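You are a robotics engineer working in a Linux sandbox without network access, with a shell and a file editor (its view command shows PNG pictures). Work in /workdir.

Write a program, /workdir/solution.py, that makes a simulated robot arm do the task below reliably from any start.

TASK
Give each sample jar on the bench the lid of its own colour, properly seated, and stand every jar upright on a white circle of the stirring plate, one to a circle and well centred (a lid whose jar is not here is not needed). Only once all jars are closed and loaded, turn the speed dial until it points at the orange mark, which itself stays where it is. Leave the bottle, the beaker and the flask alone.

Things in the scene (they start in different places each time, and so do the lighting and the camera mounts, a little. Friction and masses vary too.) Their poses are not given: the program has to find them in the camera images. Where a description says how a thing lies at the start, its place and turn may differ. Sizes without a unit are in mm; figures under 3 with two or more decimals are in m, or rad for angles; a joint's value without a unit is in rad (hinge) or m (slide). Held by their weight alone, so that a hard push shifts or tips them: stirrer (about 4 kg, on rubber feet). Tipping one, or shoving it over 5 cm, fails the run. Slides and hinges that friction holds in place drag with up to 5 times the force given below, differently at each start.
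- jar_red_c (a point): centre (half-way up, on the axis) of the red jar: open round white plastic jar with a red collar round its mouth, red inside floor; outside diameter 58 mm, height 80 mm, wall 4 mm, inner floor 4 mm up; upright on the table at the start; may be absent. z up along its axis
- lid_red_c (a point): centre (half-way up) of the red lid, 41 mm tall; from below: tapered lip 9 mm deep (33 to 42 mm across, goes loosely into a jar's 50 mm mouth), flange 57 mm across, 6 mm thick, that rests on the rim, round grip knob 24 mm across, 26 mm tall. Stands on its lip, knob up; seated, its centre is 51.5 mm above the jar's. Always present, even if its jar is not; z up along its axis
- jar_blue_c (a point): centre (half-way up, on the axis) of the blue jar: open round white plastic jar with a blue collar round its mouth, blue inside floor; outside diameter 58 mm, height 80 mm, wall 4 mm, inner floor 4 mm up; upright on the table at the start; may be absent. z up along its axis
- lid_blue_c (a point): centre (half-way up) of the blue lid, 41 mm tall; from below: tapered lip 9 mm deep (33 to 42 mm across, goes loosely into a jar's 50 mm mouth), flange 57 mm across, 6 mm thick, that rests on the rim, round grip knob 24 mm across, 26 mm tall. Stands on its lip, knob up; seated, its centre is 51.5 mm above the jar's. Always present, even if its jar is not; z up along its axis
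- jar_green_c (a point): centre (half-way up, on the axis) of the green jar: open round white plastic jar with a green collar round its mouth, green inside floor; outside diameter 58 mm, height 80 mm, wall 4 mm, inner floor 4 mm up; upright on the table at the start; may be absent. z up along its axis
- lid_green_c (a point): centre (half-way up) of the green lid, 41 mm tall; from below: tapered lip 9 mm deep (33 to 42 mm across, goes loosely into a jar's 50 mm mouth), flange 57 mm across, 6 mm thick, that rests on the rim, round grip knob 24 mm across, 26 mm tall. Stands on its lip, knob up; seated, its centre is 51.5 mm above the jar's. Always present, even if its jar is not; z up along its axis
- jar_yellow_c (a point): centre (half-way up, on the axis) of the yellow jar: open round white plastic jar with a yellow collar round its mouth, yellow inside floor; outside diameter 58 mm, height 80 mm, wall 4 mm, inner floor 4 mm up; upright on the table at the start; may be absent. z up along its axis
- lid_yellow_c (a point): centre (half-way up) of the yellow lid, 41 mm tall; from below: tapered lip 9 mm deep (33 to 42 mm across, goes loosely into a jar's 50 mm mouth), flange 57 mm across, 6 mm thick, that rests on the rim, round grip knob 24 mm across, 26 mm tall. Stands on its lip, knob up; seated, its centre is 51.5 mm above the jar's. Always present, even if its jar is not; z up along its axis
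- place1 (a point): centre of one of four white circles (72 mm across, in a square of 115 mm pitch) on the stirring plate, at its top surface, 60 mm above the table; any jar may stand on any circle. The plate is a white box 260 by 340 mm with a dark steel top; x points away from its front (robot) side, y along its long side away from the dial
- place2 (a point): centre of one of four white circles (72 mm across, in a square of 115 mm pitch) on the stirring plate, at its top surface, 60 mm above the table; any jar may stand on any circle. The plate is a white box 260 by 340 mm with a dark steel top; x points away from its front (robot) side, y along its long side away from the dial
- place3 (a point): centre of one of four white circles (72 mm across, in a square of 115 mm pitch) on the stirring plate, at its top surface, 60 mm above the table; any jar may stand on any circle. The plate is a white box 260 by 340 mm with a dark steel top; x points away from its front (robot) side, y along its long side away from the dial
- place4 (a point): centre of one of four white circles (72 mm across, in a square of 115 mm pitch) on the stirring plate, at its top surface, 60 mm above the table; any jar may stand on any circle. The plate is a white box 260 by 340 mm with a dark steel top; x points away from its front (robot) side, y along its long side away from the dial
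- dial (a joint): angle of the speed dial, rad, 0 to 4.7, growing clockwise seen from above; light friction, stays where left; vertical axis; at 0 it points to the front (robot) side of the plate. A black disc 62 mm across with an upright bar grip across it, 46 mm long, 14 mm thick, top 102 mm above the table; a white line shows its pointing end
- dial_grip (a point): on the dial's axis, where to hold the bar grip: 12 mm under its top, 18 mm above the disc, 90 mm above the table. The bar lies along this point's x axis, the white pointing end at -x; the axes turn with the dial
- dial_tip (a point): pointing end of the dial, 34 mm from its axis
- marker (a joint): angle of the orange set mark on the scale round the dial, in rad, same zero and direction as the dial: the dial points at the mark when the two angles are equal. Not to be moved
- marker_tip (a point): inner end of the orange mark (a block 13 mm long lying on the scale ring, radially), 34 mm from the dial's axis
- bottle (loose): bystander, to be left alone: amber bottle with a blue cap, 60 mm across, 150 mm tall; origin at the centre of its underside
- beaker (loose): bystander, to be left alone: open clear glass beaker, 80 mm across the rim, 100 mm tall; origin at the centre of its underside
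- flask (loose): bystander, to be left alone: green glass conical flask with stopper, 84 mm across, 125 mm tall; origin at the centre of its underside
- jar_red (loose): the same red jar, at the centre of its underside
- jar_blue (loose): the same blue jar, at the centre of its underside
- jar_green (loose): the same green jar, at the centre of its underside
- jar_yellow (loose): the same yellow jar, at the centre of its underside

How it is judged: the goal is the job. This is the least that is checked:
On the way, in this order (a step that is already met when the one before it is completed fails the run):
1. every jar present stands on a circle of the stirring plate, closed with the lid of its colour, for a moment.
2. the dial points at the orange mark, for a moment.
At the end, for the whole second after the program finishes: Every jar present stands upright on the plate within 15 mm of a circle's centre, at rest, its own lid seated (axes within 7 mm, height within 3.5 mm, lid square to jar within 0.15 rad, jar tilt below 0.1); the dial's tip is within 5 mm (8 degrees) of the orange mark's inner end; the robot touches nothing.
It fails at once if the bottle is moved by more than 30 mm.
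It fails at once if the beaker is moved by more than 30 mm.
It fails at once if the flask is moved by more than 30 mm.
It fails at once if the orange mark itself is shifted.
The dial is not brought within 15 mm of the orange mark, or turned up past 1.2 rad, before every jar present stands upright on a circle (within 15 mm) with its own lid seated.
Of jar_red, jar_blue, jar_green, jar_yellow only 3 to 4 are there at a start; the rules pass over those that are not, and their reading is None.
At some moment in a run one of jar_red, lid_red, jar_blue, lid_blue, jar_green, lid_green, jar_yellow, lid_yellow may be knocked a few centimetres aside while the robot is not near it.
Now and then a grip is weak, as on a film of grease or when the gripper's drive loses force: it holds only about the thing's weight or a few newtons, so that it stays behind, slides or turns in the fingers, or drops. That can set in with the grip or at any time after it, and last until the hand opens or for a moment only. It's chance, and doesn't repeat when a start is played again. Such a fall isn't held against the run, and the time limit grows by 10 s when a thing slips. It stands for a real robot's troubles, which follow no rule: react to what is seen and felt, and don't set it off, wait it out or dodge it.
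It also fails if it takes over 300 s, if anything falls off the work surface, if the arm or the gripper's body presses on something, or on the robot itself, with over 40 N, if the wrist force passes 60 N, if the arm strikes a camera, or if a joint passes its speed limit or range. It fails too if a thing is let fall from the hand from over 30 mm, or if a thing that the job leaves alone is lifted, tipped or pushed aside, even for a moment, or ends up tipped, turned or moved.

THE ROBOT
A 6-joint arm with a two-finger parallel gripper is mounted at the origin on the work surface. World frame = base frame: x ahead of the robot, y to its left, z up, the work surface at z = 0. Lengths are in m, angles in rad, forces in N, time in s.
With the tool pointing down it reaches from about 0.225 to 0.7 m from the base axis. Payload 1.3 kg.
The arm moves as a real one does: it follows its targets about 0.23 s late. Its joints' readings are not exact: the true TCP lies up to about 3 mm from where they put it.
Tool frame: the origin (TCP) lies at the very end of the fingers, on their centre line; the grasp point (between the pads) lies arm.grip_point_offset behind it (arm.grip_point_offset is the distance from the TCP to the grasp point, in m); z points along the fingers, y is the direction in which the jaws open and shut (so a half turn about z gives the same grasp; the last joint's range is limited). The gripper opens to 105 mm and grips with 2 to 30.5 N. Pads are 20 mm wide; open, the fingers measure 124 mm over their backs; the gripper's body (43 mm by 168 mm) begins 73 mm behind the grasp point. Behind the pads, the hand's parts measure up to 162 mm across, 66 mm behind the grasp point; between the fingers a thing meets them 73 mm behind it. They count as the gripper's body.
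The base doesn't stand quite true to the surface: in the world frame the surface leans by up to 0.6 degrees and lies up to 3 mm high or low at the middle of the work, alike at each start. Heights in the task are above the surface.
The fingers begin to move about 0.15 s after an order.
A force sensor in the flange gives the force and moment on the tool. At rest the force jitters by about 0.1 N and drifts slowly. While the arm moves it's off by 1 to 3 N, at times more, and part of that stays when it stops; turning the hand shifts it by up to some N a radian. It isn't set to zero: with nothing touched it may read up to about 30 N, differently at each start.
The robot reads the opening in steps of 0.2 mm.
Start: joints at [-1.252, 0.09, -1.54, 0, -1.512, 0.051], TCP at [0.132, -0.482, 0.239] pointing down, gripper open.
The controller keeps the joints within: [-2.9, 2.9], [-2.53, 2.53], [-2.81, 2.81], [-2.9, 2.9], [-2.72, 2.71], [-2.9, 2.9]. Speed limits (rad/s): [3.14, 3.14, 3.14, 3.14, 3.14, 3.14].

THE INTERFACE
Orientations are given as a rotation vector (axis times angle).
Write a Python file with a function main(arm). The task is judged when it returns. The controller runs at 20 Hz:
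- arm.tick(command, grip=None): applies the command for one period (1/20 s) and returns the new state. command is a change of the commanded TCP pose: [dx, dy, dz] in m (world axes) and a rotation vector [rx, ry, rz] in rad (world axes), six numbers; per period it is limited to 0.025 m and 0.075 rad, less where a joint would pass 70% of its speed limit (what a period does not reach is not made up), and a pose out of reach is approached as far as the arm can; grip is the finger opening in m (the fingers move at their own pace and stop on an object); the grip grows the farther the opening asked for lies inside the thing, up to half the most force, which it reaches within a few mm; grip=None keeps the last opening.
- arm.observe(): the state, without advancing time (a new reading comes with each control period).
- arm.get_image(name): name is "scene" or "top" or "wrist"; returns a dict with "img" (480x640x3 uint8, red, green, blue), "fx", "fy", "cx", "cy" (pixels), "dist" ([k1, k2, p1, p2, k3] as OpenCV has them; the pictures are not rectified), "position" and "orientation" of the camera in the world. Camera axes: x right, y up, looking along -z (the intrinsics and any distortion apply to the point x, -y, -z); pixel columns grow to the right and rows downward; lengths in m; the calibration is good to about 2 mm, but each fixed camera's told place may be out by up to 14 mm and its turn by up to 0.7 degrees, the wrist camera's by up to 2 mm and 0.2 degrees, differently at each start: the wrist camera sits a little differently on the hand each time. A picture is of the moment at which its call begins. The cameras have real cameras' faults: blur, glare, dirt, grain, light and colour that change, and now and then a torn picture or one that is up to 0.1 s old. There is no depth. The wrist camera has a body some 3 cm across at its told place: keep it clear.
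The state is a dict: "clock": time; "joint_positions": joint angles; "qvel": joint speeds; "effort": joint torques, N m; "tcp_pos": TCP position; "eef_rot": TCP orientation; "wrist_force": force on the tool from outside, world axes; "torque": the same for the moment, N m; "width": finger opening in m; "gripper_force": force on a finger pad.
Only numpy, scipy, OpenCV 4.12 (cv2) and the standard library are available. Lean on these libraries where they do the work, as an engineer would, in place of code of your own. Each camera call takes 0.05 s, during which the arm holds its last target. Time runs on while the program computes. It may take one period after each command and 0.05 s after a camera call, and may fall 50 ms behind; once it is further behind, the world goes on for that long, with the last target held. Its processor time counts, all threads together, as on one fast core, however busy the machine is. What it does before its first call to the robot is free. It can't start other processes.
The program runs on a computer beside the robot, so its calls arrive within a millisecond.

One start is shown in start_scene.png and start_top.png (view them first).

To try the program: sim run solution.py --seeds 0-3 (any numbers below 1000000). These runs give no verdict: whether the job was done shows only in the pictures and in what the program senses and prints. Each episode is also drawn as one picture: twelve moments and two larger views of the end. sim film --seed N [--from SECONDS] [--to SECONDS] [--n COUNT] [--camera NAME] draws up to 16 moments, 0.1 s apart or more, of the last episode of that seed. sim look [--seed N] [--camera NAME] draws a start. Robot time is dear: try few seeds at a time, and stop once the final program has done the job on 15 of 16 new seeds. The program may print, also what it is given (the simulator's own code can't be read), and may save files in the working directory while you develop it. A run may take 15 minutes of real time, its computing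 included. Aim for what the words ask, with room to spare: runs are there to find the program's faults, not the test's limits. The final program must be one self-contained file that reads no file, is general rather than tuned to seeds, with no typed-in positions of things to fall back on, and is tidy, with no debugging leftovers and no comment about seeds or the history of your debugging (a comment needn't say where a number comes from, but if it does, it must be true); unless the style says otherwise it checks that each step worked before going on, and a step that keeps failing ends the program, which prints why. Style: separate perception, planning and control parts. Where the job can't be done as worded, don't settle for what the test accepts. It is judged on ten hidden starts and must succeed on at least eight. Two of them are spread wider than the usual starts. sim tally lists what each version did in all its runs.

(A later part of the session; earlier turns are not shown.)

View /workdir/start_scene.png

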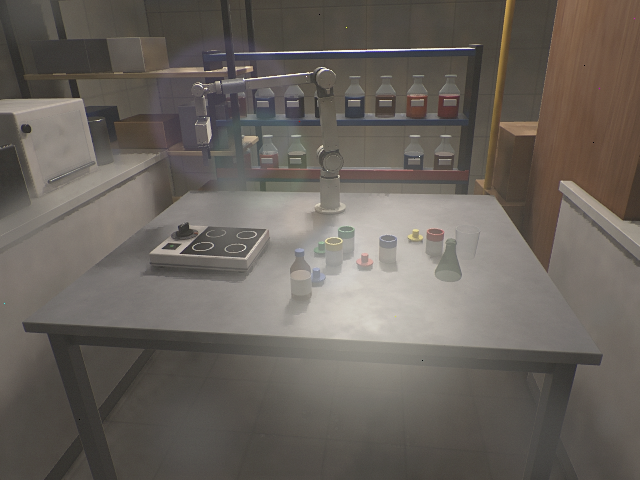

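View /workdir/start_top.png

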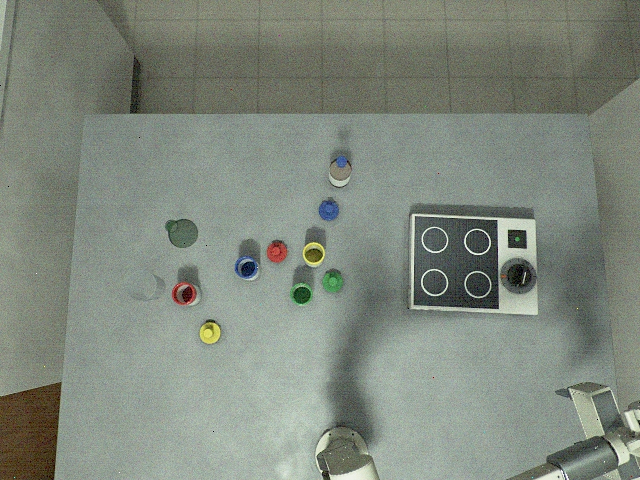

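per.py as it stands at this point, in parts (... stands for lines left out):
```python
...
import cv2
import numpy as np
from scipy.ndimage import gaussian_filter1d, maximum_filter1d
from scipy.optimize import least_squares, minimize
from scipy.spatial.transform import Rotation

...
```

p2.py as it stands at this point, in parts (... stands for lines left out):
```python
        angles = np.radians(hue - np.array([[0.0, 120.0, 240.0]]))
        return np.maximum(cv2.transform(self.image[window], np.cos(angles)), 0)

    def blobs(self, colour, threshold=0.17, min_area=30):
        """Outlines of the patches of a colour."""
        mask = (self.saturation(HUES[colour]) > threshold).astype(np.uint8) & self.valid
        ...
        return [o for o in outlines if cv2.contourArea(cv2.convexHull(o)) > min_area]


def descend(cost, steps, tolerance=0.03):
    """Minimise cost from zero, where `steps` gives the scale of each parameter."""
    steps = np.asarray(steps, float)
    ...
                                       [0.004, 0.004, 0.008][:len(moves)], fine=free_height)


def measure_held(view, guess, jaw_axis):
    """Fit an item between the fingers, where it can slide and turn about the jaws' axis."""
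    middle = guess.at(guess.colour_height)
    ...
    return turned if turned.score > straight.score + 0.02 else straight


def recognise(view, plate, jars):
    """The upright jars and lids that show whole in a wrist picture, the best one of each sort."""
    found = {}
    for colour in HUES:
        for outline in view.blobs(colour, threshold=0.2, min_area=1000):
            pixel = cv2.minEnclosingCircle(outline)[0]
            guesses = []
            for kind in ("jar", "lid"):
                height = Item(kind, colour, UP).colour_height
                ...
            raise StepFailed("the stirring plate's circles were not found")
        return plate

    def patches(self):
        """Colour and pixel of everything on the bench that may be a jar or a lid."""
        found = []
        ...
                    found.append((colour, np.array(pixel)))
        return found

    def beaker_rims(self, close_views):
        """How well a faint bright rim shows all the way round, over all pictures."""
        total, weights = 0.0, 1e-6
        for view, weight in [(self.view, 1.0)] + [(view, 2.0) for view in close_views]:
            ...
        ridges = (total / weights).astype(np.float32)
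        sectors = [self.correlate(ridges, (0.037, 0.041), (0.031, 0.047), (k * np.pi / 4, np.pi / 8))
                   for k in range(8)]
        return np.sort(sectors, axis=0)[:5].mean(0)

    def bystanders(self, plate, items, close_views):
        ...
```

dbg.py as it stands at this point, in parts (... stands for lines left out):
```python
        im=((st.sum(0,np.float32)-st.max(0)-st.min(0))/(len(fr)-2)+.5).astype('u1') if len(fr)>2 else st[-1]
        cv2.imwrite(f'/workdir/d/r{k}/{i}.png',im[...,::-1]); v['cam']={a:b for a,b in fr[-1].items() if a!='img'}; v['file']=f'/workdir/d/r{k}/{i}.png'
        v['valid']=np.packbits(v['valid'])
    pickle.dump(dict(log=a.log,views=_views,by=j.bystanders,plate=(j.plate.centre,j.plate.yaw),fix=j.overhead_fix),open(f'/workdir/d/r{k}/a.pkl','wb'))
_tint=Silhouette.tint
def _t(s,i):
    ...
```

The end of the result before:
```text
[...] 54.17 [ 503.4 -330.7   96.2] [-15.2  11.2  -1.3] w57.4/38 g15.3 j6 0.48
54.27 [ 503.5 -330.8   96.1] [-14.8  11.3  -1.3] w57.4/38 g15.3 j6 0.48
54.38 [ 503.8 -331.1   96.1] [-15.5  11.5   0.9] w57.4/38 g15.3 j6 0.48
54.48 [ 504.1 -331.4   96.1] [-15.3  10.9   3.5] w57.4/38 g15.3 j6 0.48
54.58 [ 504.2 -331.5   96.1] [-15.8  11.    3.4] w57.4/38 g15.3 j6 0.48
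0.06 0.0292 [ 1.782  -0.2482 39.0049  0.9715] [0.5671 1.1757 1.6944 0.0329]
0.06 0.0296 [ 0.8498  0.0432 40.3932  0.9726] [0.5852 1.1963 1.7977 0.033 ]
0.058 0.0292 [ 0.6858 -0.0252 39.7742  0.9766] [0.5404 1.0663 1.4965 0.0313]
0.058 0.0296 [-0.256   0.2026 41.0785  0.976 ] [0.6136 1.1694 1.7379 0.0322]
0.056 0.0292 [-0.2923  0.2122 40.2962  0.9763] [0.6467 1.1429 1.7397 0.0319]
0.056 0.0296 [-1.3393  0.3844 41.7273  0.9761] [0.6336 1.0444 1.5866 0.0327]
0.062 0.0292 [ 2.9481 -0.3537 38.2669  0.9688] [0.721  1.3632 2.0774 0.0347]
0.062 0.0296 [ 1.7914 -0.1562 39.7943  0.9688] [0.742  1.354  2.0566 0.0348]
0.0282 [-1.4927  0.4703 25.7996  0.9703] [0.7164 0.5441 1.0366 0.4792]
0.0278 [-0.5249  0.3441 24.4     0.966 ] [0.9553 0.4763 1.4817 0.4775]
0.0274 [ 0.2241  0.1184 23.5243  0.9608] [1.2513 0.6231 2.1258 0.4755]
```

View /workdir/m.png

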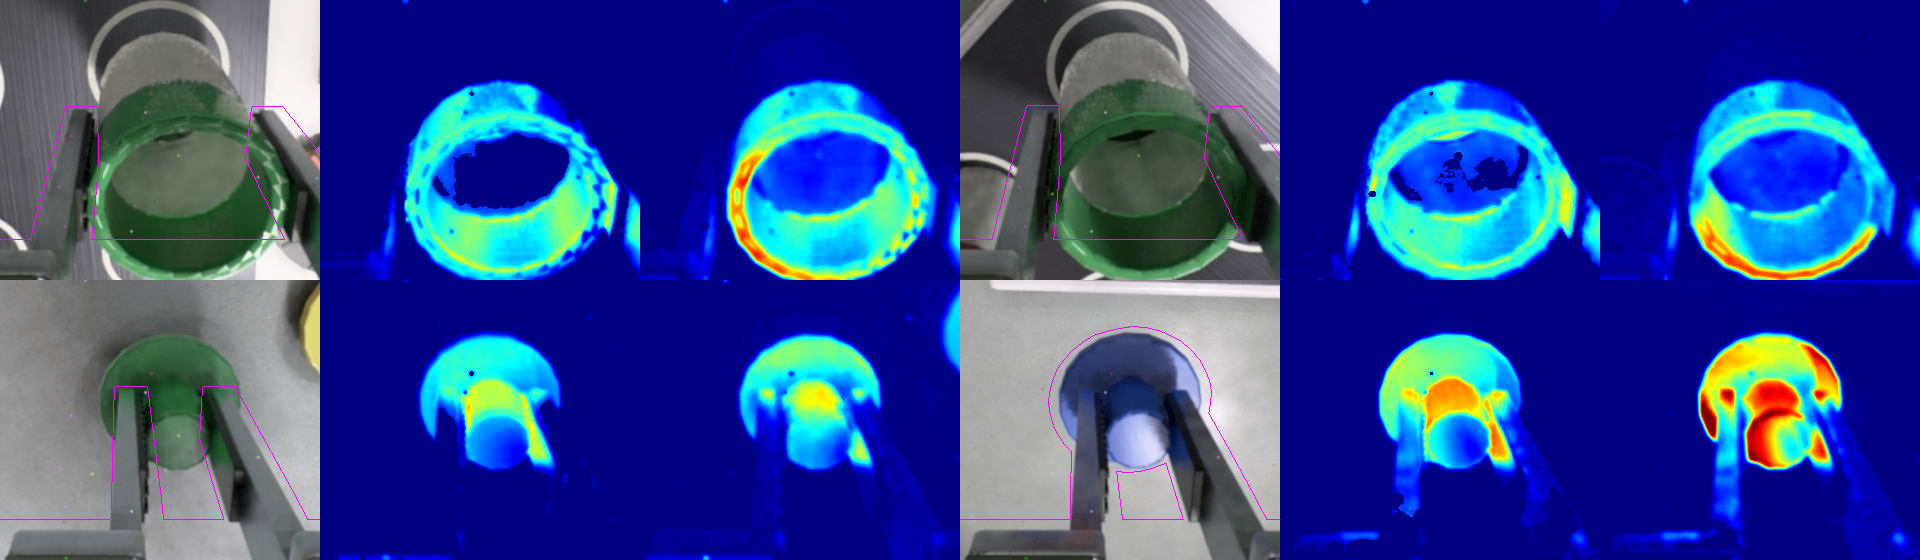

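```bash
cd /workdir; python3 - <<'E'
def sub(s,a,b):
    assert a in s,a
    return s.replace(a,b)
def cut(s,a,b,new):
    i=s.index(a); j=s.index(b,i) if b else len(s)
    return s[:i]+new+s[j:]
s=open('p1.py').read()
s=sub(s,"0.004, 0.060","0.004, 0.057"); s=sub(s,"0.0292, 0.0282","0.0292, 0.028")
s=sub(s,"LID_SEAT = JAR_HEIGHT - FLANGE_BOTTOM\n","LID_SEAT = JAR_HEIGHT - FLANGE_BOTTOM\nLID_ON_SIDE = 2.13  # tilt of a lid lying on its flange and knob\n")
s=sub(s,'''        return self.at(height) + radius * self._round
''','''        return self.at(height) + radius * self._round

    @property
    def outline(self):
        """Points round the item's outer edges."""
        circles = [] if self.kind == "lid" else [(JAR_RADIUS, 0.0), (JAR_RADIUS, JAR_HEIGHT)]
        if self.kind != "jar":
            base = self.height - LID_HEIGHT
            circles += [(radius, base + height) for section in LID_SECTIONS for radius, height in section]
        return np.vstack([self.circle(*circle)[::3] for circle in circles])

    @property
    def own_lid(self):
        """The lid of this jar, as it would be when seated."""
        return Item("lid", self.colour, self.at(LID_SEAT), self.axis)
''')
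s=sub(s,'''        ray = self.axes @ np.linalg.solve(self.matrix, [*pixel, 1.0])
        return''','''        ray = self.ray(pixel)
        return''')
s=sub(s,'''    def on_plane(''','''    def ray(self, pixel):
        ray = self.axes @ np.linalg.solve(self.matrix, [*pixel, 1.0])
        return ray / np.linalg.norm(ray)

    def on_plane(''')
s=sub(s,'''    @cached_property
    def grey''','''    def shift(self, similarity):
        """Correct the camera's pose by a 2-D similarity transform of what it sees on the bench."""
        angle, scale = bearing(similarity[:, 0]), np.linalg.norm(similarity[:, 0])
        self.origin = np.append(similarity @ [*self.origin[:2], 1], scale * self.origin[2])
        self.axes = Rotation.from_euler("z", angle).as_matrix() @ self.axes

    @cached_property
    def grey''')
s=sub(s,"import minimize","import least_squares, minimize")
open('p1.py','w').write(s)

s=open('p2.py').read()
s=cut(s,"    def blobs(","def descend",'''    def blobs(self, colour, threshold, min_area):
        """Centre and radius, in pixels, of each patch of a colour."""
        mask = (self.saturation(HUES[colour]) > threshold).astype(np.uint8) & self.valid
        mask = cv2.morphologyEx(mask, cv2.MORPH_CLOSE, np.ones((3, 3), np.uint8))
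        outlines = cv2.findContours(mask, cv2.RETR_EXTERNAL, cv2.CHAIN_APPROX_NONE)[0]
        circles = [cv2.minEnclosingCircle(o) for o in outlines if cv2.contourArea(cv2.convexHull(o)) > min_area]
        return [(np.array(centre), radius) for centre, radius in circles]

    def shows(self, item, pixel):
        """Whether a patch of the item's colour at this pixel is the item."""
        ray, middle = self.ray(pixel), item.at(item.colour_height) - self.origin
        return np.linalg.norm(np.cross(ray, middle)) < 0.03


''')
s=sub(s,'''        for outline in view.blobs(colour, threshold=0.2, min_area=1000):
            pixel = cv2.minEnclosingCircle(outline)[0]
''','''        for pixel, _ in view.blobs(colour, threshold=0.2, min_area=1000):
''')
s=cut(s,"def measure_held","def recognise",'''def measure_held(view, expected, jaw_axis):
    """Fit an item between the fingers, where it can slide and turn about the jaws' axis.

    The expected pose stands unless another one explains the picture clearly better.
    """
    middle = expected.at(expected.colour_height)
    ray = np.cross(jaw_axis, np.cross(middle - view.origin, jaw_axis))
    ray /= np.linalg.norm(ray)
    moves = np.array([np.cross(jaw_axis, ray), ray])

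    def vary(p):
        axis = Rotation.from_rotvec(p[2] * jaw_axis).apply(expected.axis) if len(p) > 2 else expected.axis
        return replace(expected, pos=middle + p[:2] @ moves - expected.colour_height * axis, axis=axis)

    silhouette = Silhouette(view, expected)
    best = replace(expected, score=silhouette.overlap(expected))
    for steps in ([0.003, 0.005], [0.003, 0.005, 0.2]):
        if best.score < 0.94:
            other = silhouette.fit(vary, steps)
            best = other if other.score > best.score + 0.04 else best
    return best


def measure_fallen(views, pixels, kind, colour):
    """The full pose of an item that may lie any way up, from its patch in several pictures."""
    def misses(point):
        return np.concatenate([np.cross(view.ray(pixel), point - view.origin) for view, pixel in zip(views, pixels)])

    middle = least_squares(misses, views[0].on_plane(pixels[0], 0.03)).x
    height = Item(kind, colour, UP).colour_height

    def vary(axis, p=np.zeros(5)):
        axis = axis + p[3:] @ np.linalg.svd(axis[None])[2][1:]
        axis /= np.linalg.norm(axis)
        return Item(kind, colour, middle + p[:3] - height * axis, axis)

    silhouettes = [Silhouette(view, vary(UP)) for view in views]

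    def gain(item):
        return sum(np.vdot(s.draw(item), s.area_gain) / s.scale ** 2 for s in silhouettes)

    tilt = LID_ON_SIDE if kind == "lid" else np.pi / 2
    lying = sorted((np.sin(tilt) * side + np.cos(tilt) * UP for side in ROUND[::2]), key=lambda a: -gain(vary(a)))
    fits = []
    for axis in (UP, -UP, lying[0], lying[0] * [-1, -1, 1]):
        found = descend(lambda p: -gain(vary(axis, p)), [0.004, 0.004, 0.004, 0.2, 0.2], 0.1)
        fits.append(vary(axis, found))
    best = max(fits, key=gain)
    return replace(best, score=np.mean([s.overlap(best) for s in silhouettes]))


''')
s=cut(s,"    def patches(","    def beaker_rims",'''    def bottle_and_flask(self, plate):
        """Where these two stand; from then on the overhead picture is blind to them."""
        view = self.view
        blue = self.level(view, view.saturation(HUES["blue"]), 0.145)
        green = self.level(view, np.minimum(view.saturation(HUES["green"], 40), 0.12), 0.005)
        off_plate = plate.gap(self.GRID) > 0.02
        return {"bottle": self.peak(off_plate * self.correlate(blue, (0, 0.013), (0.019, 0.026))),
                "flask": self.peak(off_plate * self.correlate(green, (0, 0.040), (0.045, 0.055)))}

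    def patches(self, bystanders):
        """Colour and pixel of everything on the bench that may be a jar or a lid."""
        for name, place in bystanders.items():
            for radius, top in BYSTANDER_SHAPES[name] if name != "beaker" else ():
                self.view.hide(np.vstack([[*place, z] + (radius - 0.002) * ROUND for z in (0, top)]))
        found = []
        for colour in HUES:
            for pixel, radius in self.view.blobs(colour, threshold=0.16, min_area=70):
                place = self.view.on_plane(pixel, 0.04)[:2]
                if radius < 35 and np.all(place > self.GRID[0, 0]) and np.all(place < self.GRID[-1, -1]):
                    found.append((colour, pixel))
        return found

''')
s=sub(s,'''"""Where these two stand; from then on the overhead picture is blind to them."""''','''"""Where these two stand, found by the bottle's small blue cap and the flask's wide green foot."""''')
s=sub(s,'''    def beaker_rims(self, close_views):
        """How well a faint bright rim shows all the way round, over all pictures."""''','''    def beaker(self, plate, taken, close_views):
        """The free place where a faint bright rim shows best all the way round, over all pictures."""''')
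s=cut(s,"        return np.sort(sectors",None,'''        return self.peak((plate.gap(self.GRID) > 0.02) * np.sort(sectors, axis=0)[:5].mean(0), taken, 0.06)
''')
open('p2.py','w').write(s)

s=open('p3.py').read()
i=s.index("BYSTANDER_SHAPES = ");j=s.index("\n# The arm:")
by=s[i:j];s=s[:i]+s[j:]
p=open('p1.py').read();p=sub(p,"\n\nclass StepFailed","\n# The things to leave alone, as stacked cylinders (radius, top) with room for error.\n"+by.replace("  # stacked cylinders (radius, top), with room for error","")+"\n\nclass StepFailed");open('p1.py','w').write(p)
s=sub(s,"OPEN_MARGIN = 0.018\n","OPEN_MARGIN = 0.018\nUPRIGHT = 0.25  # an item tilted by less than this is gripped straight from above\n")
s=cut(s,"    @property\n    def reachable","def lattice",'''    @property
    def reachable(self):
        """Whether the joints are well inside their ranges and clear of singular poses."""
        wrist = self.to_world(-HAND_LENGTH * UP)
        radius, height = np.hypot(*wrist[:2]), wrist[2] - SHOULDER
        span = np.hypot(radius, height)
        if min(radius, np.hypot(*self.pos[:2])) < 0.23 or not 0.27 < span < UPPER_ARM + FOREARM - 0.018:
            return False
        base = bearing(wrist) + SIDE_OFFSET / radius
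        forearm = np.arctan2(radius, height) + np.arccos((FOREARM ** 2 + span ** 2 - UPPER_ARM ** 2)
                                                         / (2 * FOREARM * span))
        hand = Rotation.from_euler("ZY", [base, forearm]).inv() * self.rotation * HALF_TURN
        twist, bend, roll = hand.as_euler("ZYZ")
        roll = base - self.yaw + wrap(roll - base + self.yaw)
        return abs(twist) < 2.0 and 0.5 < bend < 2.0 and abs(roll) < ROLL_LIMIT


''')
s=sub(s,"ROLL_LIMIT = 2.7  # of the last joint\n","ROLL_LIMIT = 2.7  # of the last joint\nHALF_TURN = Rotation.from_euler(\"z\", np.pi)\n")
s=cut(s,"def hand_points","class Obstacles",'''def body_points(camera):
    """Points outlining the gripper's body, the camera and the wrist, in the hand's frame."""
    return np.vstack([lattice([-0.023, 0, 0.023], np.linspace(-0.085, 0.085, 11), [-0.077, -0.13]),
                      camera + lattice([-0.04, -0.02, 0, 0.02], [-0.02, 0, 0.02], [-0.02, 0.02]),
                      lattice([-0.05, 0.05], [-0.04, 0, 0.04], np.linspace(-0.17, -0.33, 5))])


def hand_points(width, camera, held=None):
    parts = [finger_points(width, -1), finger_points(width, 1), body_points(camera)]
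    return np.vstack(parts + ([held.outline] if held else []))


''')
s=sub(s,"if item.tilt > 0.3:","if item.tilt > UPRIGHT:")
s=sub(s,'''    def rise_needed''','''    def ground(self, point):
        return self.plate.centre[2] if self.plate.gap(point[:2]) < 0 else 0.0

    def rise_needed''')
s=sub(s,"def viewing_pose(point, yaw, height, camera, slant=0.09):","def viewing_pose(point, yaw, height, camera, slant=0.09, aside=0.0):")
s=sub(s,"-camera[1]], yaw)","aside - camera[1]], yaw)")
s=sub(s,"def plan_route(",'''def resting_pose(held, place, yaw, pitch):
    """The pose that rests the held item on a place."""
    item = Pose(np.zeros(3), yaw, pitch).carry(held)
    return Pose(place - [*item.pos[:2], item.outline[:, 2].min()], yaw, pitch)


def upright_pitch(held):
    """The hand's pitch at which the held item stands upright."""
    return -np.arctan2(held.axis[0], -held.axis[2])


def plan_free_place(held, start, pitch, obstacles, camera, yaws):
    """The nearest pose that sets the held item down on open bench, or None."""
    shape, body = hand_points(2 * JAR_RADIUS + OPEN_MARGIN, camera, held), body_points(camera)
    trial = resting_pose(held, np.zeros(3), 0.0, pitch)
    if trial.to_world(body)[:, 2].min() < 0.012:
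        return None
    places = [radius * heading(angle) for radius in np.arange(0.32, 0.61, 0.04) for angle in np.arange(-0.6, 1.1, 0.1)]
    for place in sorted(places, key=lambda place: apart(place, start.pos)):
        if obstacles.gaps(place[None]).min() > 0.07:
            for yaw in yaws(place):
                pose = resting_pose(held, place, yaw, pitch)
                if (obstacles.clearance(pose.to_world(shape)) > 0.02 and pose.reachable
                        and Pose(pose.pos + 0.1 * UP, yaw).reachable and pose.at_height(0.2).reachable):
                    return pose
    return None


def plan_righting(item, obstacles, camera):
    """Grip pose and set-down pose for a fallen item.

    The jaws close across the item, and the hand swings about their axis to stand it up.
    Where there is no room for that, the item is first laid down in the open, turned sideways.
    """
    by_knob = item.kind == "lid" and item.tilt < 0.9
    width = GRIP_WIDTH["lid" if by_knob else "jar"]
    middle = item.at(0.030 if by_knob else 0.012 if item.kind == "lid" else JAR_HEIGHT / 2)
    shape = hand_points(width + OPEN_MARGIN, camera)
    depth = 0.006 if item.kind == "lid" else 0.011
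    directions = [bearing(item.axis)] if item.tilt < 2.8 else bearing(item.pos) + np.pi / 2 + np.array([0, 0.7, -0.7])

    def grips(leans):
        for lean, half_turns, direction in product(leans, (0, -2, 2, 1, -1), directions):
            grip = Pose(middle, direction + half_turns * np.pi, lean * (-1) ** half_turns)
            grip = replace(grip, pos=grip.to_world(depth * UP))
            if (grip.reachable and Pose(middle + 0.1 * UP, grip.yaw).reachable and grip.at_height(0.2).reachable
                    and obstacles.clearance(grip.to_world(shape)) > 0.002):
                yield grip, grip.hold(item)

    def any_yaw(place):
        return bearing(place) + np.radians([90, -90, 60, -60, 120, -120, 30, -30, 0])

    left_over = 0.25 if item.kind == "jar" else 0.45 if item.tilt < 2.8 else 1.3  # tilt that is left to gravity
    for grip, held in grips((item.tilt, 0.0) if by_knob else (0.8, 0.65, 0.95, 0.5, 0.3)):
        needed = grip.pitch - np.sign(grip.pitch or upright_pitch(held) * -1) * item.tilt
        for limit in (1.05, 0.85, 0.7):
            pitch = np.clip(needed, -limit, limit)
            if abs(needed - pitch) < left_over:
                if rest := plan_free_place(held, grip, pitch, obstacles, camera, any_yaw):
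                    return grip, width, rest
    for grip, held in grips((0.0, 0.3, -0.3)):
        def sideways(place):
            return bearing(place) + np.radians([90, -90])

        if rest := plan_free_place(held, grip, grip.pitch, obstacles, camera, sideways):
            return grip, width, rest
    raise StepFailed(f"no room to grip the fallen {item.colour} {item.kind}")


def plan_route(''')
s=sub(s,'''        needed = grip.pitch - np.sign(grip.pitch or upright_pitch(held) * -1) * item.tilt
''','''        needed = grip.pitch - np.cos(grip.yaw - direction_of(grip)) * item.tilt
''')
s=sub(s,'''        needed = grip.pitch - np.cos(grip.yaw - direction_of(grip)) * item.tilt
''','''        needed = upright_pitch(held)
''')
s=sub(s,'"""Grip pose and set-down pose for a fallen item.','"""Grip pose, grip width and set-down pose for a fallen item.')
s=sub(s,'''    def ground(self, point):
        return self.plate.centre[2] if self.plate.gap(point[:2]) < 0 else 0.0

''','')
s=sub(s,"0.08 * np.abs(chord[3:]).max()","0.1 * abs(chord[3]), 0.2 * abs(chord[4])")
s=sub(s,"if keep_low and length > 0.15 else","if keep_low and np.hypot(*chord[:2]) > 0.15 else")
s=sub(s,"np.linalg.norm(steps[:, 3:], axis=1) / turn_speed","np.linalg.norm(steps[:, 3:] * [1, 1.7], axis=1) / turn_speed")
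s=cut(s,"    def arrive(","    def halt",'''    def arrive(self, within):
        """Wait until the arm is that close to its target; tells whether it got there."""
        for _ in range(14):
            if np.abs((self.pose.vector - self.target.vector) * [1, 1, 1, 0.1, 0.1]).max() < within:
                return True
            self.step()
        return False

    def catch_up(self):
        """In free air: make up for any part of the commands that the controller dropped."""
        for _ in range(3):
            if self.arrive(0.0015):
                return
            goal, self.target = self.target, self.pose
            self.follow(goal.vector, 0.1)
        raise StepFailed("the arm does not reach its target")

''')
s=sub(s,"if np.linalg.norm(self.force - self.forces[0]) > 14:","if np.linalg.norm(self.force - self.forces[0]) > 12:")
s=sub(s,'''        self.gripped_width = width
''','''        self.gripped_width = width

    @property
    def grip_is_firm(self):
        return self.state["gripper_force"] > 10
''')
s=sub(s,'''        self.gripped_width, self.opening = None, opening
        self.wait_for_fingers()
''','''        self.gripped_width, self.opening = None, opening
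        self.wait_for_fingers()
        self.forces.extend([self.force] * self.forces.maxlen)  # the load just shed is no collision
''')
s=sub(s,"speed=0.012","speed=0.015")
s=sub(s,'"""Turn about the vertical, giving way to the sideways force between the jaws."""','"""Turn the hand about the vertical."""')
s=sub(s,"        view.valid[440:] = 0\n","")
s=sub(s,'''* [1.0, 1.04, 1]))
''','''* [1.0, 1.04, 1]))
            view.hide(pose.to_world(lattice([-0.02, 0.021], side * np.array([self.state["width"] / 2, 0.09]), [-0.07, -0.1])))
''')
open('p3.py','w').write(s)
p=open('p1.py').read();p=sub(p,"from functools import cached_property\n","from functools import cached_property\nfrom itertools import product\n");open('p1.py','w').write(p)
E
cat > p4.py <<'E'


# =============================================================================
# The job
# =============================================================================

SURVEY_HEIGHT = 0.29
CENTRED = 0.008  # how far a loaded jar may be from the centre of its circle
DIAL_TOLERANCE = 0.04
DIAL_BAR, DIAL_OPENING = 0.014, 0.036
MAX_FAILURES = 5


class Job:
    """Keeps a model of the bench, and always takes the next step that the model calls for."""

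    def __init__(self, arm):
        self.robot = Robot(arm)
        self.park = self.robot.target
        self.overhead_pose = None
        self.plate = None
        self.bystanders = {}
        self.items = {}  # by key; a lid on its jar is part of the closed jar
        self.last_seen = {}  # by key, also for items that have gone missing
        self.colours = []  # of the jars that are here
        self.seated = set()  # colours whose lid was felt to go all the way in
        self.held = None  # in the hand's frame
        self.dial_set = False

    def say(self, text):
        print(f"{self.robot.state['clock']:6.1f} s  {text}")

    # --- getting about ---

    def obstacles(self, without=None):
        return Obstacles(self.plate, self.bystanders, [i for i in self.items.values() if i.key != without])

    def open_hand(self, kind):
        return hand_points(GRIP_WIDTH[kind] + OPEN_MARGIN, self.robot.camera)

    def shape(self):
        return hand_points(max(self.robot.opening, self.robot.state["width"]), self.robot.camera, self.held)

    def travel(self, goal):
        """Go over the obstacles to a pose. A strongly pitched hand is brought upright for the way."""
        robot = self.robot
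        legs = [replace(pose, pitch=0.0) for pose in (robot.target, goal) if abs(pose.pitch) > 0.3] + [goal]
        for leg in legs:
            path = plan_route(robot.target, leg, self.shape(), self.obstacles(), keep_low=bool(self.held))
            robot.move(Pose.of(path[0]), 0.2, within=0.008)
            robot.follow(path, 0.25 if self.held else 0.35)
            robot.catch_up()
        robot.move(goal, 0.15)

    def view_from_above(self, point, height, yaw=None, slant=0.09, aside=0.0):
        poses = (viewing_pose(point, y, height, self.robot.camera, slant, aside)
                 for y in yaws_near(self.robot.target.yaw if yaw is None else yaw))
        pose = next((pose for pose in poses if pose.reachable), None)
        if pose is None:
            raise StepFailed(f"cannot look at {np.round(point, 2)}")
        self.travel(pose)
        return self.robot.wrist_picture()

    # --- keeping track of things ---

    @property
    def jars(self):
        return [item for item in self.items.values() if item.kind != "lid"]

    def note(self, item):
        before = self.items.get(item.key)
        if item.kind == "jar" or (item.kind == "closed" and before and apart(before.pos, item.pos) > 0.01):
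            self.seated.discard(item.colour)
        if item.kind == "closed":
            self.items.pop(item.own_lid.key, None)
            self.last_seen[item.own_lid.key] = item.at(JAR_HEIGHT)
        self.items[item.key] = item
        self.last_seen[item.key] = item.at(item.colour_height)

    def take_in(self, view):
        """Update the model from a wrist picture; returns the items seen in it."""
        seen = {}
        for item in recognise(view, self.plate, self.jars):
            known = self.items.get(item.key)
            fallen = known and known.tilt > UPRIGHT
            if not fallen and all(apart(item.pos, place) > 0.04 for place in self.bystanders.values()):
                self.note(item)
                seen[item.key] = item
                if item.kind == "jar" and item.score > 0.88 and item.colour not in self.colours:
                    self.colours.append(item.colour)
        return seen

    def item_at(self, view, colour, pixel):
        """The known item that accounts for a patch of colour, if any."""
        return next((i for i in self.items.values() if i.colour == colour and view.shows(i, pixel)), None)

    def on_circle(self, jar):
        return min(apart(jar.pos, circle) for circle in self.plate.circles) < CENTRED and jar.tilt < 0.1

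    def survey_plate(self):
        """Measure the plate from two opposite yaws; the difference is the wrist camera's mounting error."""
        fits = []
        for side in (-1, 1):
            view = self.view_from_above(self.plate.centre, SURVEY_HEIGHT, self.plate.yaw + side * np.pi / 2, 0.14)
            plate, white = refine_plate(view, self.plate)
            if white < 0.7:
                raise StepFailed("the circles do not show in the wrist camera")
            self.plate = plate
            fits.append((plate, self.robot.pose.rotation.as_matrix()))
        (first, first_axes), (second, second_axes) = fits
        error = np.linalg.solve((first_axes - second_axes)[:2, :2], (first.centre - second.centre)[:2])
        self.robot.camera_error += np.append(error, 0)
        centre = (first.centre + second.centre - (first_axes + second_axes)[:, :2] @ error) / 2
        self.plate = Plate(centre, (first.yaw + second.yaw) / 2)

    def align_overhead(self, bench, pairs):
        """Correct the overhead camera from (its place, the wrist camera's place) pairs."""
        told, true = np.float32(pairs).transpose(1, 0, 2)[..., :2].copy()
        similarity = cv2.estimateAffinePartial2D(told, true, ransacReprojThreshold=0.008)[0]
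        bench.view.shift(similarity)
        self.overhead_pose = bench.view.origin, bench.view.axes
        self.bystanders = {name: similarity @ [*place, 1] for name, place in self.bystanders.items()}

    def survey(self):
        """Find everything roughly from overhead, then measure it with the wrist camera."""
        if self.plate:
            self.travel(self.park)
        top = self.robot.picture("top", 8)
        bench = BenchMap(top)
        self.plate = rough_plate = bench.plate()
        self.bystanders = bench.bottle_and_flask(self.plate)
        patches = bench.patches(self.bystanders)
        self.survey_plate()
        self.align_overhead(bench, list(zip(rough_plate.circles, self.plate.circles)))

        views = []
        for colour, pixel in sorted(patches, key=lambda patch: bearing(top.on_plane(patch[1], 0.04))):
            place = top.on_plane(pixel, 0.04)
            surroundings_seen = any(apart(place, view.on_plane((320, 200), 0.04)) < 0.16 for view in views)
            if self.plate.gap(place[:2]) > 0 and not (surroundings_seen and self.item_at(top, colour, pixel)):
                place[:2] *= min(1, 0.72 / np.hypot(*place[:2]))
                views.append(self.view_from_above(place, SURVEY_HEIGHT - 0.02, bearing(place), 0.15))
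                self.take_in(views[-1])

        pairs = [(circle, circle) for circle in self.plate.circles]
        for colour, pixel in patches:
            if item := self.item_at(top, colour, pixel):
                pairs.append((top.on_plane(pixel, item.colour_height), item.pos))
        self.align_overhead(bench, pairs)
        taken = [item.pos for item in self.items.values()] + list(self.bystanders.values())
        self.bystanders["beaker"] = bench.beaker(self.plate, taken, views)
        self.colours = [jar.colour for jar in self.jars]
        if len(self.colours) < 3:
            raise StepFailed("fewer than three jars were found")
        self.say("jars found: " + ", ".join(self.colours))

    def stray_patch(self, view, colour, place):
        """The patch of a colour nearest to a place that nothing known accounts for, or None."""
        strays = [pixel for pixel, _ in view.blobs(colour, threshold=0.24, min_area=600)
                  if not self.item_at(view, colour, pixel)
                  and all(apart(view.on_plane(pixel, z), bystander) > 0.035
                          for z in (0.02, 0.08, 0.14) for bystander in self.bystanders.values())]
        return min(strays, key=lambda pixel: np.linalg.norm(pixel - view.project(place)), default=None)

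    def examine(self, key, place):
        """Look for a missing item near a place, whichever way up it is. Tells whether it was found."""
        kind, colour = key
        self.robot.opening = 0.1
        views, pixels = [], []
        for slant, aside in ((0.3, 0.0), (0.0, 0.1), (0.0, -0.1)):
            view = self.view_from_above(place, 0.25, None, slant, aside)
            seen = self.take_in(view)
            if ("jar", colour) in seen and (kind == "jar" or seen["jar", colour].kind == "closed"):
                return True
            self.items.pop(key, None)
            pixel = self.stray_patch(view, colour, place)
            if pixel is None and not views:
                return False
            if pixel is not None:
                if not views:
                    place = view.on_plane(pixel, 0.05)
                views.append(view)
                pixels.append(pixel)
        item = measure_fallen(views, pixels, kind, colour)
        if len(views) < 2 or item.score < 0.72:
            return False
        self.note(item if item.tilt > UPRIGHT else replace(item, axis=UP))
        self.say(f"{colour} {kind} found again, tilted by {np.degrees(item.tilt):.0f} degrees")
        return True

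    def search(self, key):
        """Find a missing item: first where it was last seen, then with the overhead camera."""
        if key in self.last_seen and self.examine(key, self.last_seen.pop(key)):
            return
        self.travel(self.park)
        top = self.robot.picture("top", 4)
        top.origin, top.axes = self.overhead_pose
        for colour, pixel in BenchMap(top).patches(self.bystanders):
            if colour == key[1] and not self.item_at(top, colour, pixel):
                if self.examine(key, top.on_plane(pixel, 0.05)):
                    return
        self.items.pop(("lid" if key[0] == "jar" else "jar", key[1]), None)  # the two may have been mixed up
        raise StepFailed("it is nowhere to be seen")

    def lose(self, key):
        self.items.pop(key, None)
        return StepFailed(f"the {key[1]} {key[0]} is not where it should be")

    # --- handling ---

    @staticmethod
    def viewing_height(item):
        return max(item.pos[2] + item.height + 0.06, 0.14)

    def approach(self, key, part=lambda item: item):
        """Look closely at an upright item; returns the part of it to grip, and the pose for that."""
        robot = self.robot
        for _ in range(3):
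            item = self.items[key]
            height = self.viewing_height(item)

            def grip_pose(thing, preferred):
                point = thing.at(GRIP_HEIGHT[thing.kind])
                return Pose(point, choose_yaw(
                    point, self.open_hand(thing.kind), self.obstacles(without=key), preferred,
                    lambda yaw: viewing_pose(thing.at(thing.colour_height), yaw, height, robot.camera).reachable))

            robot.opening = GRIP_WIDTH[part(item).kind] + OPEN_MARGIN
            yaw = grip_pose(part(item), bearing(item.pos) - 0.5).yaw
            view = self.view_from_above(item.at(item.colour_height), height, yaw)
            seen = self.take_in(view).get(key)
            if seen is None:
                break
            if apart(seen.pos, item.pos) < 0.015 and seen.kind == item.kind:
                fine = measure(view, seen)
                if abs(fine.pos[2] - seen.pos[2]) > 0.011:
                    break
                seen = replace(seen, pos=(seen.pos + fine.pos) / 2)
                return part(seen), grip_pose(part(seen), robot.target.yaw)
        raise self.lose(key)

    def check_held(self):
        """Measure how the item sits in the hand; returns the picture."""
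        view, pose = self.robot.wrist_picture(), self.robot.pose
        item = measure_held(view, pose.carry(self.held), pose.rotation.apply([0.0, 1.0, 0.0]))
        if item.score < 0.7:
            raise StepFailed(f"the {item.colour} {item.kind} is not in the hand as it should be")
        self.held = pose.hold(item)
        return view

    def grasp(self, item, grip, width):
        """Come down on an item, grip it firmly and lift it a little."""
        robot = self.robot
        robot.opening = width + OPEN_MARGIN
        self.travel(grip.at_height(item.outline[:, 2].max() + 0.025))
        robot.move(grip, 0.1, within=0.001)
        try:
            robot.grip(width)
        except StepFailed:
            self.items.pop(item.key, None)
            raise
        self.items.pop(item.key, None)
        self.held = robot.pose.hold(item)
        if robot.grip_is_firm:
            robot.move(grip.at_height(grip.pos[2] + 0.015), 0.08)
        if not robot.grip_is_firm:
            raise StepFailed("the grip is weak")

    def pick(self, item, grip):
        self.grasp(item, grip, GRIP_WIDTH[item.kind])
        expected = self.held
        self.check_held()
        if np.linalg.norm(self.held.pos - expected.pos) > 0.007:
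            raise StepFailed(f"the {item.colour} {item.kind} slid in the fingers")

    def set_down(self, pose, start=0.006):
        """Bring the held item down to where it rests at this pose; returns how much higher it touched."""
        self.robot.move(pose.at_height(pose.pos[2] + start), 0.06, within=0.002)
        self.robot.lower_to_contact(pose.pos[2] - 0.008)
        return self.robot.pose.pos[2] - pose.pos[2]

    def let_go(self):
        """Open the fingers and rise clear; returns the item as it was left."""
        robot = self.robot
        item, self.held = robot.pose.carry(self.held), None
        self.note(item if item.tilt > UPRIGHT else replace(item, axis=UP))
        robot.release(robot.state["width"] + OPEN_MARGIN)
        robot.move(robot.target.at_height(item.outline[:, 2].max() + 0.022), 0.15, within=0.008)
        return item

    def over(self, place, yaw):
        """The pose that stands the held item upright on a place."""
        return resting_pose(self.held, place, yaw, np.clip(upright_pitch(self.held), -0.6, 0.6))

    def free_circle(self, jar):
        """The jar's own circle if it is near one, else the farthest free one; that by the dial comes last."""
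        others = [item for item in self.items.values() if item.key != jar.key]
        free = [c for c in self.plate.circles if all(apart(c, item.pos) > 0.068 for item in others)]
        by_dial = min(self.plate.circles, key=lambda c: apart(c, self.plate.dial))
        return min(free, default=None, key=lambda c: (
            apart(c, jar.pos) > 0.06, len(self.colours) < 4 and apart(c, by_dial) < 0.01, -apart(c, jar.pos)))

    def load(self, key):
        """Stand a jar on a circle."""
        jar, grip = self.approach(key)
        circle = self.free_circle(jar)
        if circle is None:
            self.pick(jar, grip)
            self.set_aside()
            raise StepFailed("no circle is free")
        yaw = choose_yaw(circle + GRIP_HEIGHT[jar.kind] * UP, self.open_hand(jar.kind),
                         self.obstacles(without=key), grip.yaw)
        self.pick(jar, grip)
        self.travel(self.over(circle + 0.02 * UP, yaw))
        self.check_held()
        self.set_down(self.over(circle, yaw))
        placed = self.let_go()
        seen = self.take_in(self.view_from_above(placed.at(JAR_HEIGHT), self.viewing_height(placed))).get(key)
        if seen is None:
            raise self.lose(key)
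        if not self.on_circle(seen):
            raise StepFailed("it is not centred on its circle")
        self.say(f"{jar.colour} jar loaded, {1000 * apart(seen.pos, circle):.1f} mm off centre")

    def sight_jar(self, key):
        """With a lid in the hand, stop just short of a jar and measure both in one picture."""
        robot, jar = self.robot, self.items[key]
        height = jar.pos[2] + JAR_HEIGHT + 0.05

        def stop(yaw):
            return viewing_pose(jar.at(JAR_HEIGHT), yaw, height, robot.camera, 0.0)

        yaw = choose_yaw(jar.own_lid.at(GRIP_HEIGHT["lid"]), self.open_hand("lid"), self.obstacles(without=key),
                         robot.target.yaw if apart(robot.target.pos, jar.pos) < 0.1 else bearing(jar.pos - robot.target.pos),
                         lambda yaw: stop(yaw).reachable and apart(stop(yaw).pos, self.plate.dial) > 0.1)
        rise = self.obstacles().rise_needed(stop(yaw).to_world(self.shape()))
        self.travel(stop(yaw).at_height(height + max(0, rise)))
        view = self.check_held()
        view.hide(robot.pose.carry(self.held).circle(JAR_RADIUS + 0.003, FLANGE_TOP))
        seen = measure(view, jar, free_height=False)
        if seen.score < 0.75 or not self.on_circle(seen):
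            if key not in self.take_in(view):
                self.items.pop(key)
            raise StepFailed(f"the {jar.colour} jar has been moved")
        self.note(seen)
        return seen, yaw

    def cap(self, key):
        """Close a loaded jar. A lid that got on to it by accident is lifted and seated anew."""
        robot, jar = self.robot, self.items[key]
        if jar.kind == "closed":
            lid, grip = self.approach(key, lambda closed: closed.own_lid)
            self.items[key] = replace(jar, kind="jar")
        else:
            lid, grip = self.approach(jar.own_lid.key)
        self.pick(lid, grip)
        for _ in range(2):
            jar, yaw = self.sight_jar(key)
            self.travel(self.over(jar.at(JAR_HEIGHT + 0.018), yaw))
            high = self.set_down(self.over(jar.own_lid.pos, yaw), start=0.011)
            if high < 0.005:
                break
        else:
            raise StepFailed("the lid does not go in")
        lid = self.let_go()
        seen = self.take_in(self.view_from_above(jar.at(JAR_HEIGHT), self.viewing_height(lid))).get(key)
        if seen is None:
            self.items.pop(lid.key, None)
            raise self.lose(key)
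        if seen.kind != "closed":
            raise self.lose(lid.key)
        if apart(seen.pos, jar.pos) > 0.005:
            raise StepFailed("the lid sits askew")
        self.seated.add(jar.colour)
        self.say(f"{jar.colour} jar closed; lid {1000 * apart(seen.pos, jar.pos):.1f} mm off its axis, "
                 f"touched {1000 * high:+.1f} mm from its seat")

    def stand_up(self, key):
        """Put a fallen item back on its feet; the next search tells how that went."""
        item = self.items[key]
        grip, width, rest = plan_righting(item, self.obstacles(without=key), self.robot.camera)
        self.grasp(item, grip, width)
        self.travel(rest.at_height(rest.pos[2] + 0.025))
        self.set_down(rest, start=0.014)
        self.let_go()
        del self.items[key]

    def set_aside(self):
        """Put down what the hand holds: just here if it is barely lifted, else on open bench."""
        robot = self.robot
        item = robot.pose.carry(self.held)
        origin = self.last_seen[item.key] - item.colour_height * item.axis
        if np.linalg.norm(item.pos - origin) < 0.025:
            robot.lower_to_contact(robot.pose.pos[2] - (item.pos[2] - origin[2]) - 0.004, speed=0.03)
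        else:
            rest = plan_free_place(self.held, robot.target, np.clip(upright_pitch(self.held), -0.6, 0.6),
                                   self.obstacles(), robot.camera, lambda place: yaws_near(robot.target.yaw)[::3])
            if rest is None:
                raise StepFailed("there is no free place on the bench")
            self.travel(rest.at_height(rest.pos[2] + 0.025))
            self.set_down(rest, start=0.014)
        self.let_go()

    def inspect(self):
        """Look at all jars on the plate at once."""
        quarter_turns = np.clip(np.round((self.robot.target.yaw - self.plate.yaw) / (np.pi / 2)), -1, 1)
        seen = self.take_in(self.view_from_above(self.plate.centre + JAR_HEIGHT * UP, 0.31,
                                                 self.plate.yaw + quarter_turns * np.pi / 2, 0.14))
        for colour in self.colours:
            if ("jar", colour) not in seen:
                self.items.pop(("jar", colour), None)

    def set_dial(self):
        """Check the jars, then turn the dial by as many strokes as it takes."""
        robot = self.robot
        self.inspect()
        if self.next_handling():
            raise StepFailed("not all jars are closed and loaded yet")
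        for _ in range(6):
            robot.opening = DIAL_OPENING
            centre, pointer, mark = read_dial(self.view_from_above(self.plate.dial, 0.2, slant=0.03), self.plate)
            # The scale runs clockwise from the plate's front; it is cut in the gap between its ends.
            now, wanted = ((self.plate.yaw + np.pi - a + 0.8) % (2 * np.pi) - 0.8 for a in (pointer, mark))
            self.say(f"dial at {now:.3f} rad, mark at {wanted:.3f} rad")
            if abs(wanted - now) < DIAL_TOLERANCE:
                self.inspect()
                self.dial_set = self.next_handling() is None
                return
            point = centre + (BAR_TOP - 0.014) * UP
            yaw, stroke = plan_dial_stroke(point, pointer, now - wanted, robot.target.yaw)
            self.travel(Pose(point + 0.04 * UP, yaw))
            robot.move(Pose(point, yaw), 0.08, within=0.001)
            robot.grip(DIAL_BAR)
            robot.twist(stroke)
            robot.release(DIAL_OPENING)
            robot.move(robot.target.at_height(point[2] + 0.05), 0.15)
        raise StepFailed("the dial does not stay at the mark")

    # --- the order of work ---

    def next_handling(self):
        """The next (action, key), or None once all jars are closed and loaded."""
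        for colour in self.colours:
            jar = self.items.get(("jar", colour))
            for key in [("jar", colour)] + ([("lid", colour)] if jar and jar.kind == "jar" else []):
                if key not in self.items:
                    return self.search, key
                if self.items[key].tilt > UPRIGHT:
                    return self.stand_up, key
        jars = [self.items["jar", colour] for colour in self.colours]
        for jar in sorted(jars, key=lambda jar: apart(jar.pos, self.plate.centre)):
            if not self.on_circle(jar):
                return self.load, jar.key
        open_jars = [jar for jar in jars if jar.colour not in self.seated]
        if not open_jars:
            return None

        def priority(jar):
            """A lid that has strayed on to the stirrer comes first, then the jars farthest from the lids."""
            lid = self.items.get(jar.own_lid.key)
            return not (lid and lid.pos[2] > 0.03), jar.pos[1]

        return self.cap, min(open_jars, key=priority).key

    def recover(self):
        """Get the hand empty and clear after a failed step."""
        robot = self.robot
        try:
            robot.halt()
            if self.held and robot.gripped_width:
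                self.set_aside()
        except StepFailed:
            if robot.gripped_width:
                raise
        if self.held:
            self.last_seen[self.held.key] = np.append(robot.pose.pos[:2], 0.04)
            self.held = None
        robot.release(min(max(robot.state["width"], GRIP_WIDTH["lid"]) + OPEN_MARGIN, 0.1))
        robot.move(robot.target.at_height(max(robot.target.pos[2], 0.13)), 0.15)

    def attempt(self, action, *arguments):
        """Take a step; tells why it failed, if it did."""
        try:
            action(*arguments)
        except StepFailed as error:
            reason = " ".join([action.__name__, *(word for key in arguments for word in key[::-1])]) + f": {error}"
            self.say(reason)
            self.recover()
            return reason
        return None

    def run(self):
        tries, surveyed = Counter(), False
        while not self.dial_set:
            step = (self.next_handling() or (self.set_dial,)) if surveyed else (self.survey,)
            reason = self.attempt(*step)
            surveyed = surveyed or not reason
            tries[step] += 1 if reason else 0.5  # a step that works but is needed over and over counts too
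            if tries[step] >= MAX_FAILURES:
                raise StepFailed(reason or f"{step[0].__name__} is needed again and again")


def main(arm):
    job = Job(arm)
    try:
        job.run()
        job.say("done: all jars are closed and loaded, and the dial is at the mark")
    except StepFailed as error:
        job.say(f"giving up, {error}")
E
sed -i 's/,fix=j.overhead_fix//' dbg.py
cat >> dbg.py <<'E'
_spy('measure_fallen',lambda r,a:_fmt(r)+f" axis {r.axis}")
_spy('plan_righting',lambda r,a:f"{r[0].vector} {r[2].vector}")
E
sh b.sh; cat > t.py <<'E'
from lib import *
import glob
t=[v for v in load(2)['views'] if v['name']=='top'][0]['cam']
out=[]
for f in sorted(glob.glob('looks/*')):
    im=cv2.imread(f);v=View([dict(t,img=im[...,::-1])]);B=BenchMap(v);p=B.plate();by=B.bottle_and_flask(p);pa=B.patches(by)
    by['beaker']=B.beaker(p,[v.on_plane(px,.04) for c,px in pa]+list(by.values()),[])
    for c,px in pa: cv2.circle(im,np.int32(px),2,(255,255,255),-1)
    for (n,q),z in zip(by.items(),(.145,0,.1)): cv2.putText(im,n[:2],np.int32(v.project(np.r_[q,z])),0,.5,(0,0,255));cv2.circle(im,np.int32(v.project(np.r_[q,z])),2,(0,0,255),-1)
    out.append(im[110:370,90:440])
sheet(out,6,s=1)
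E
python3 t.py
```

View /workdir/m.png

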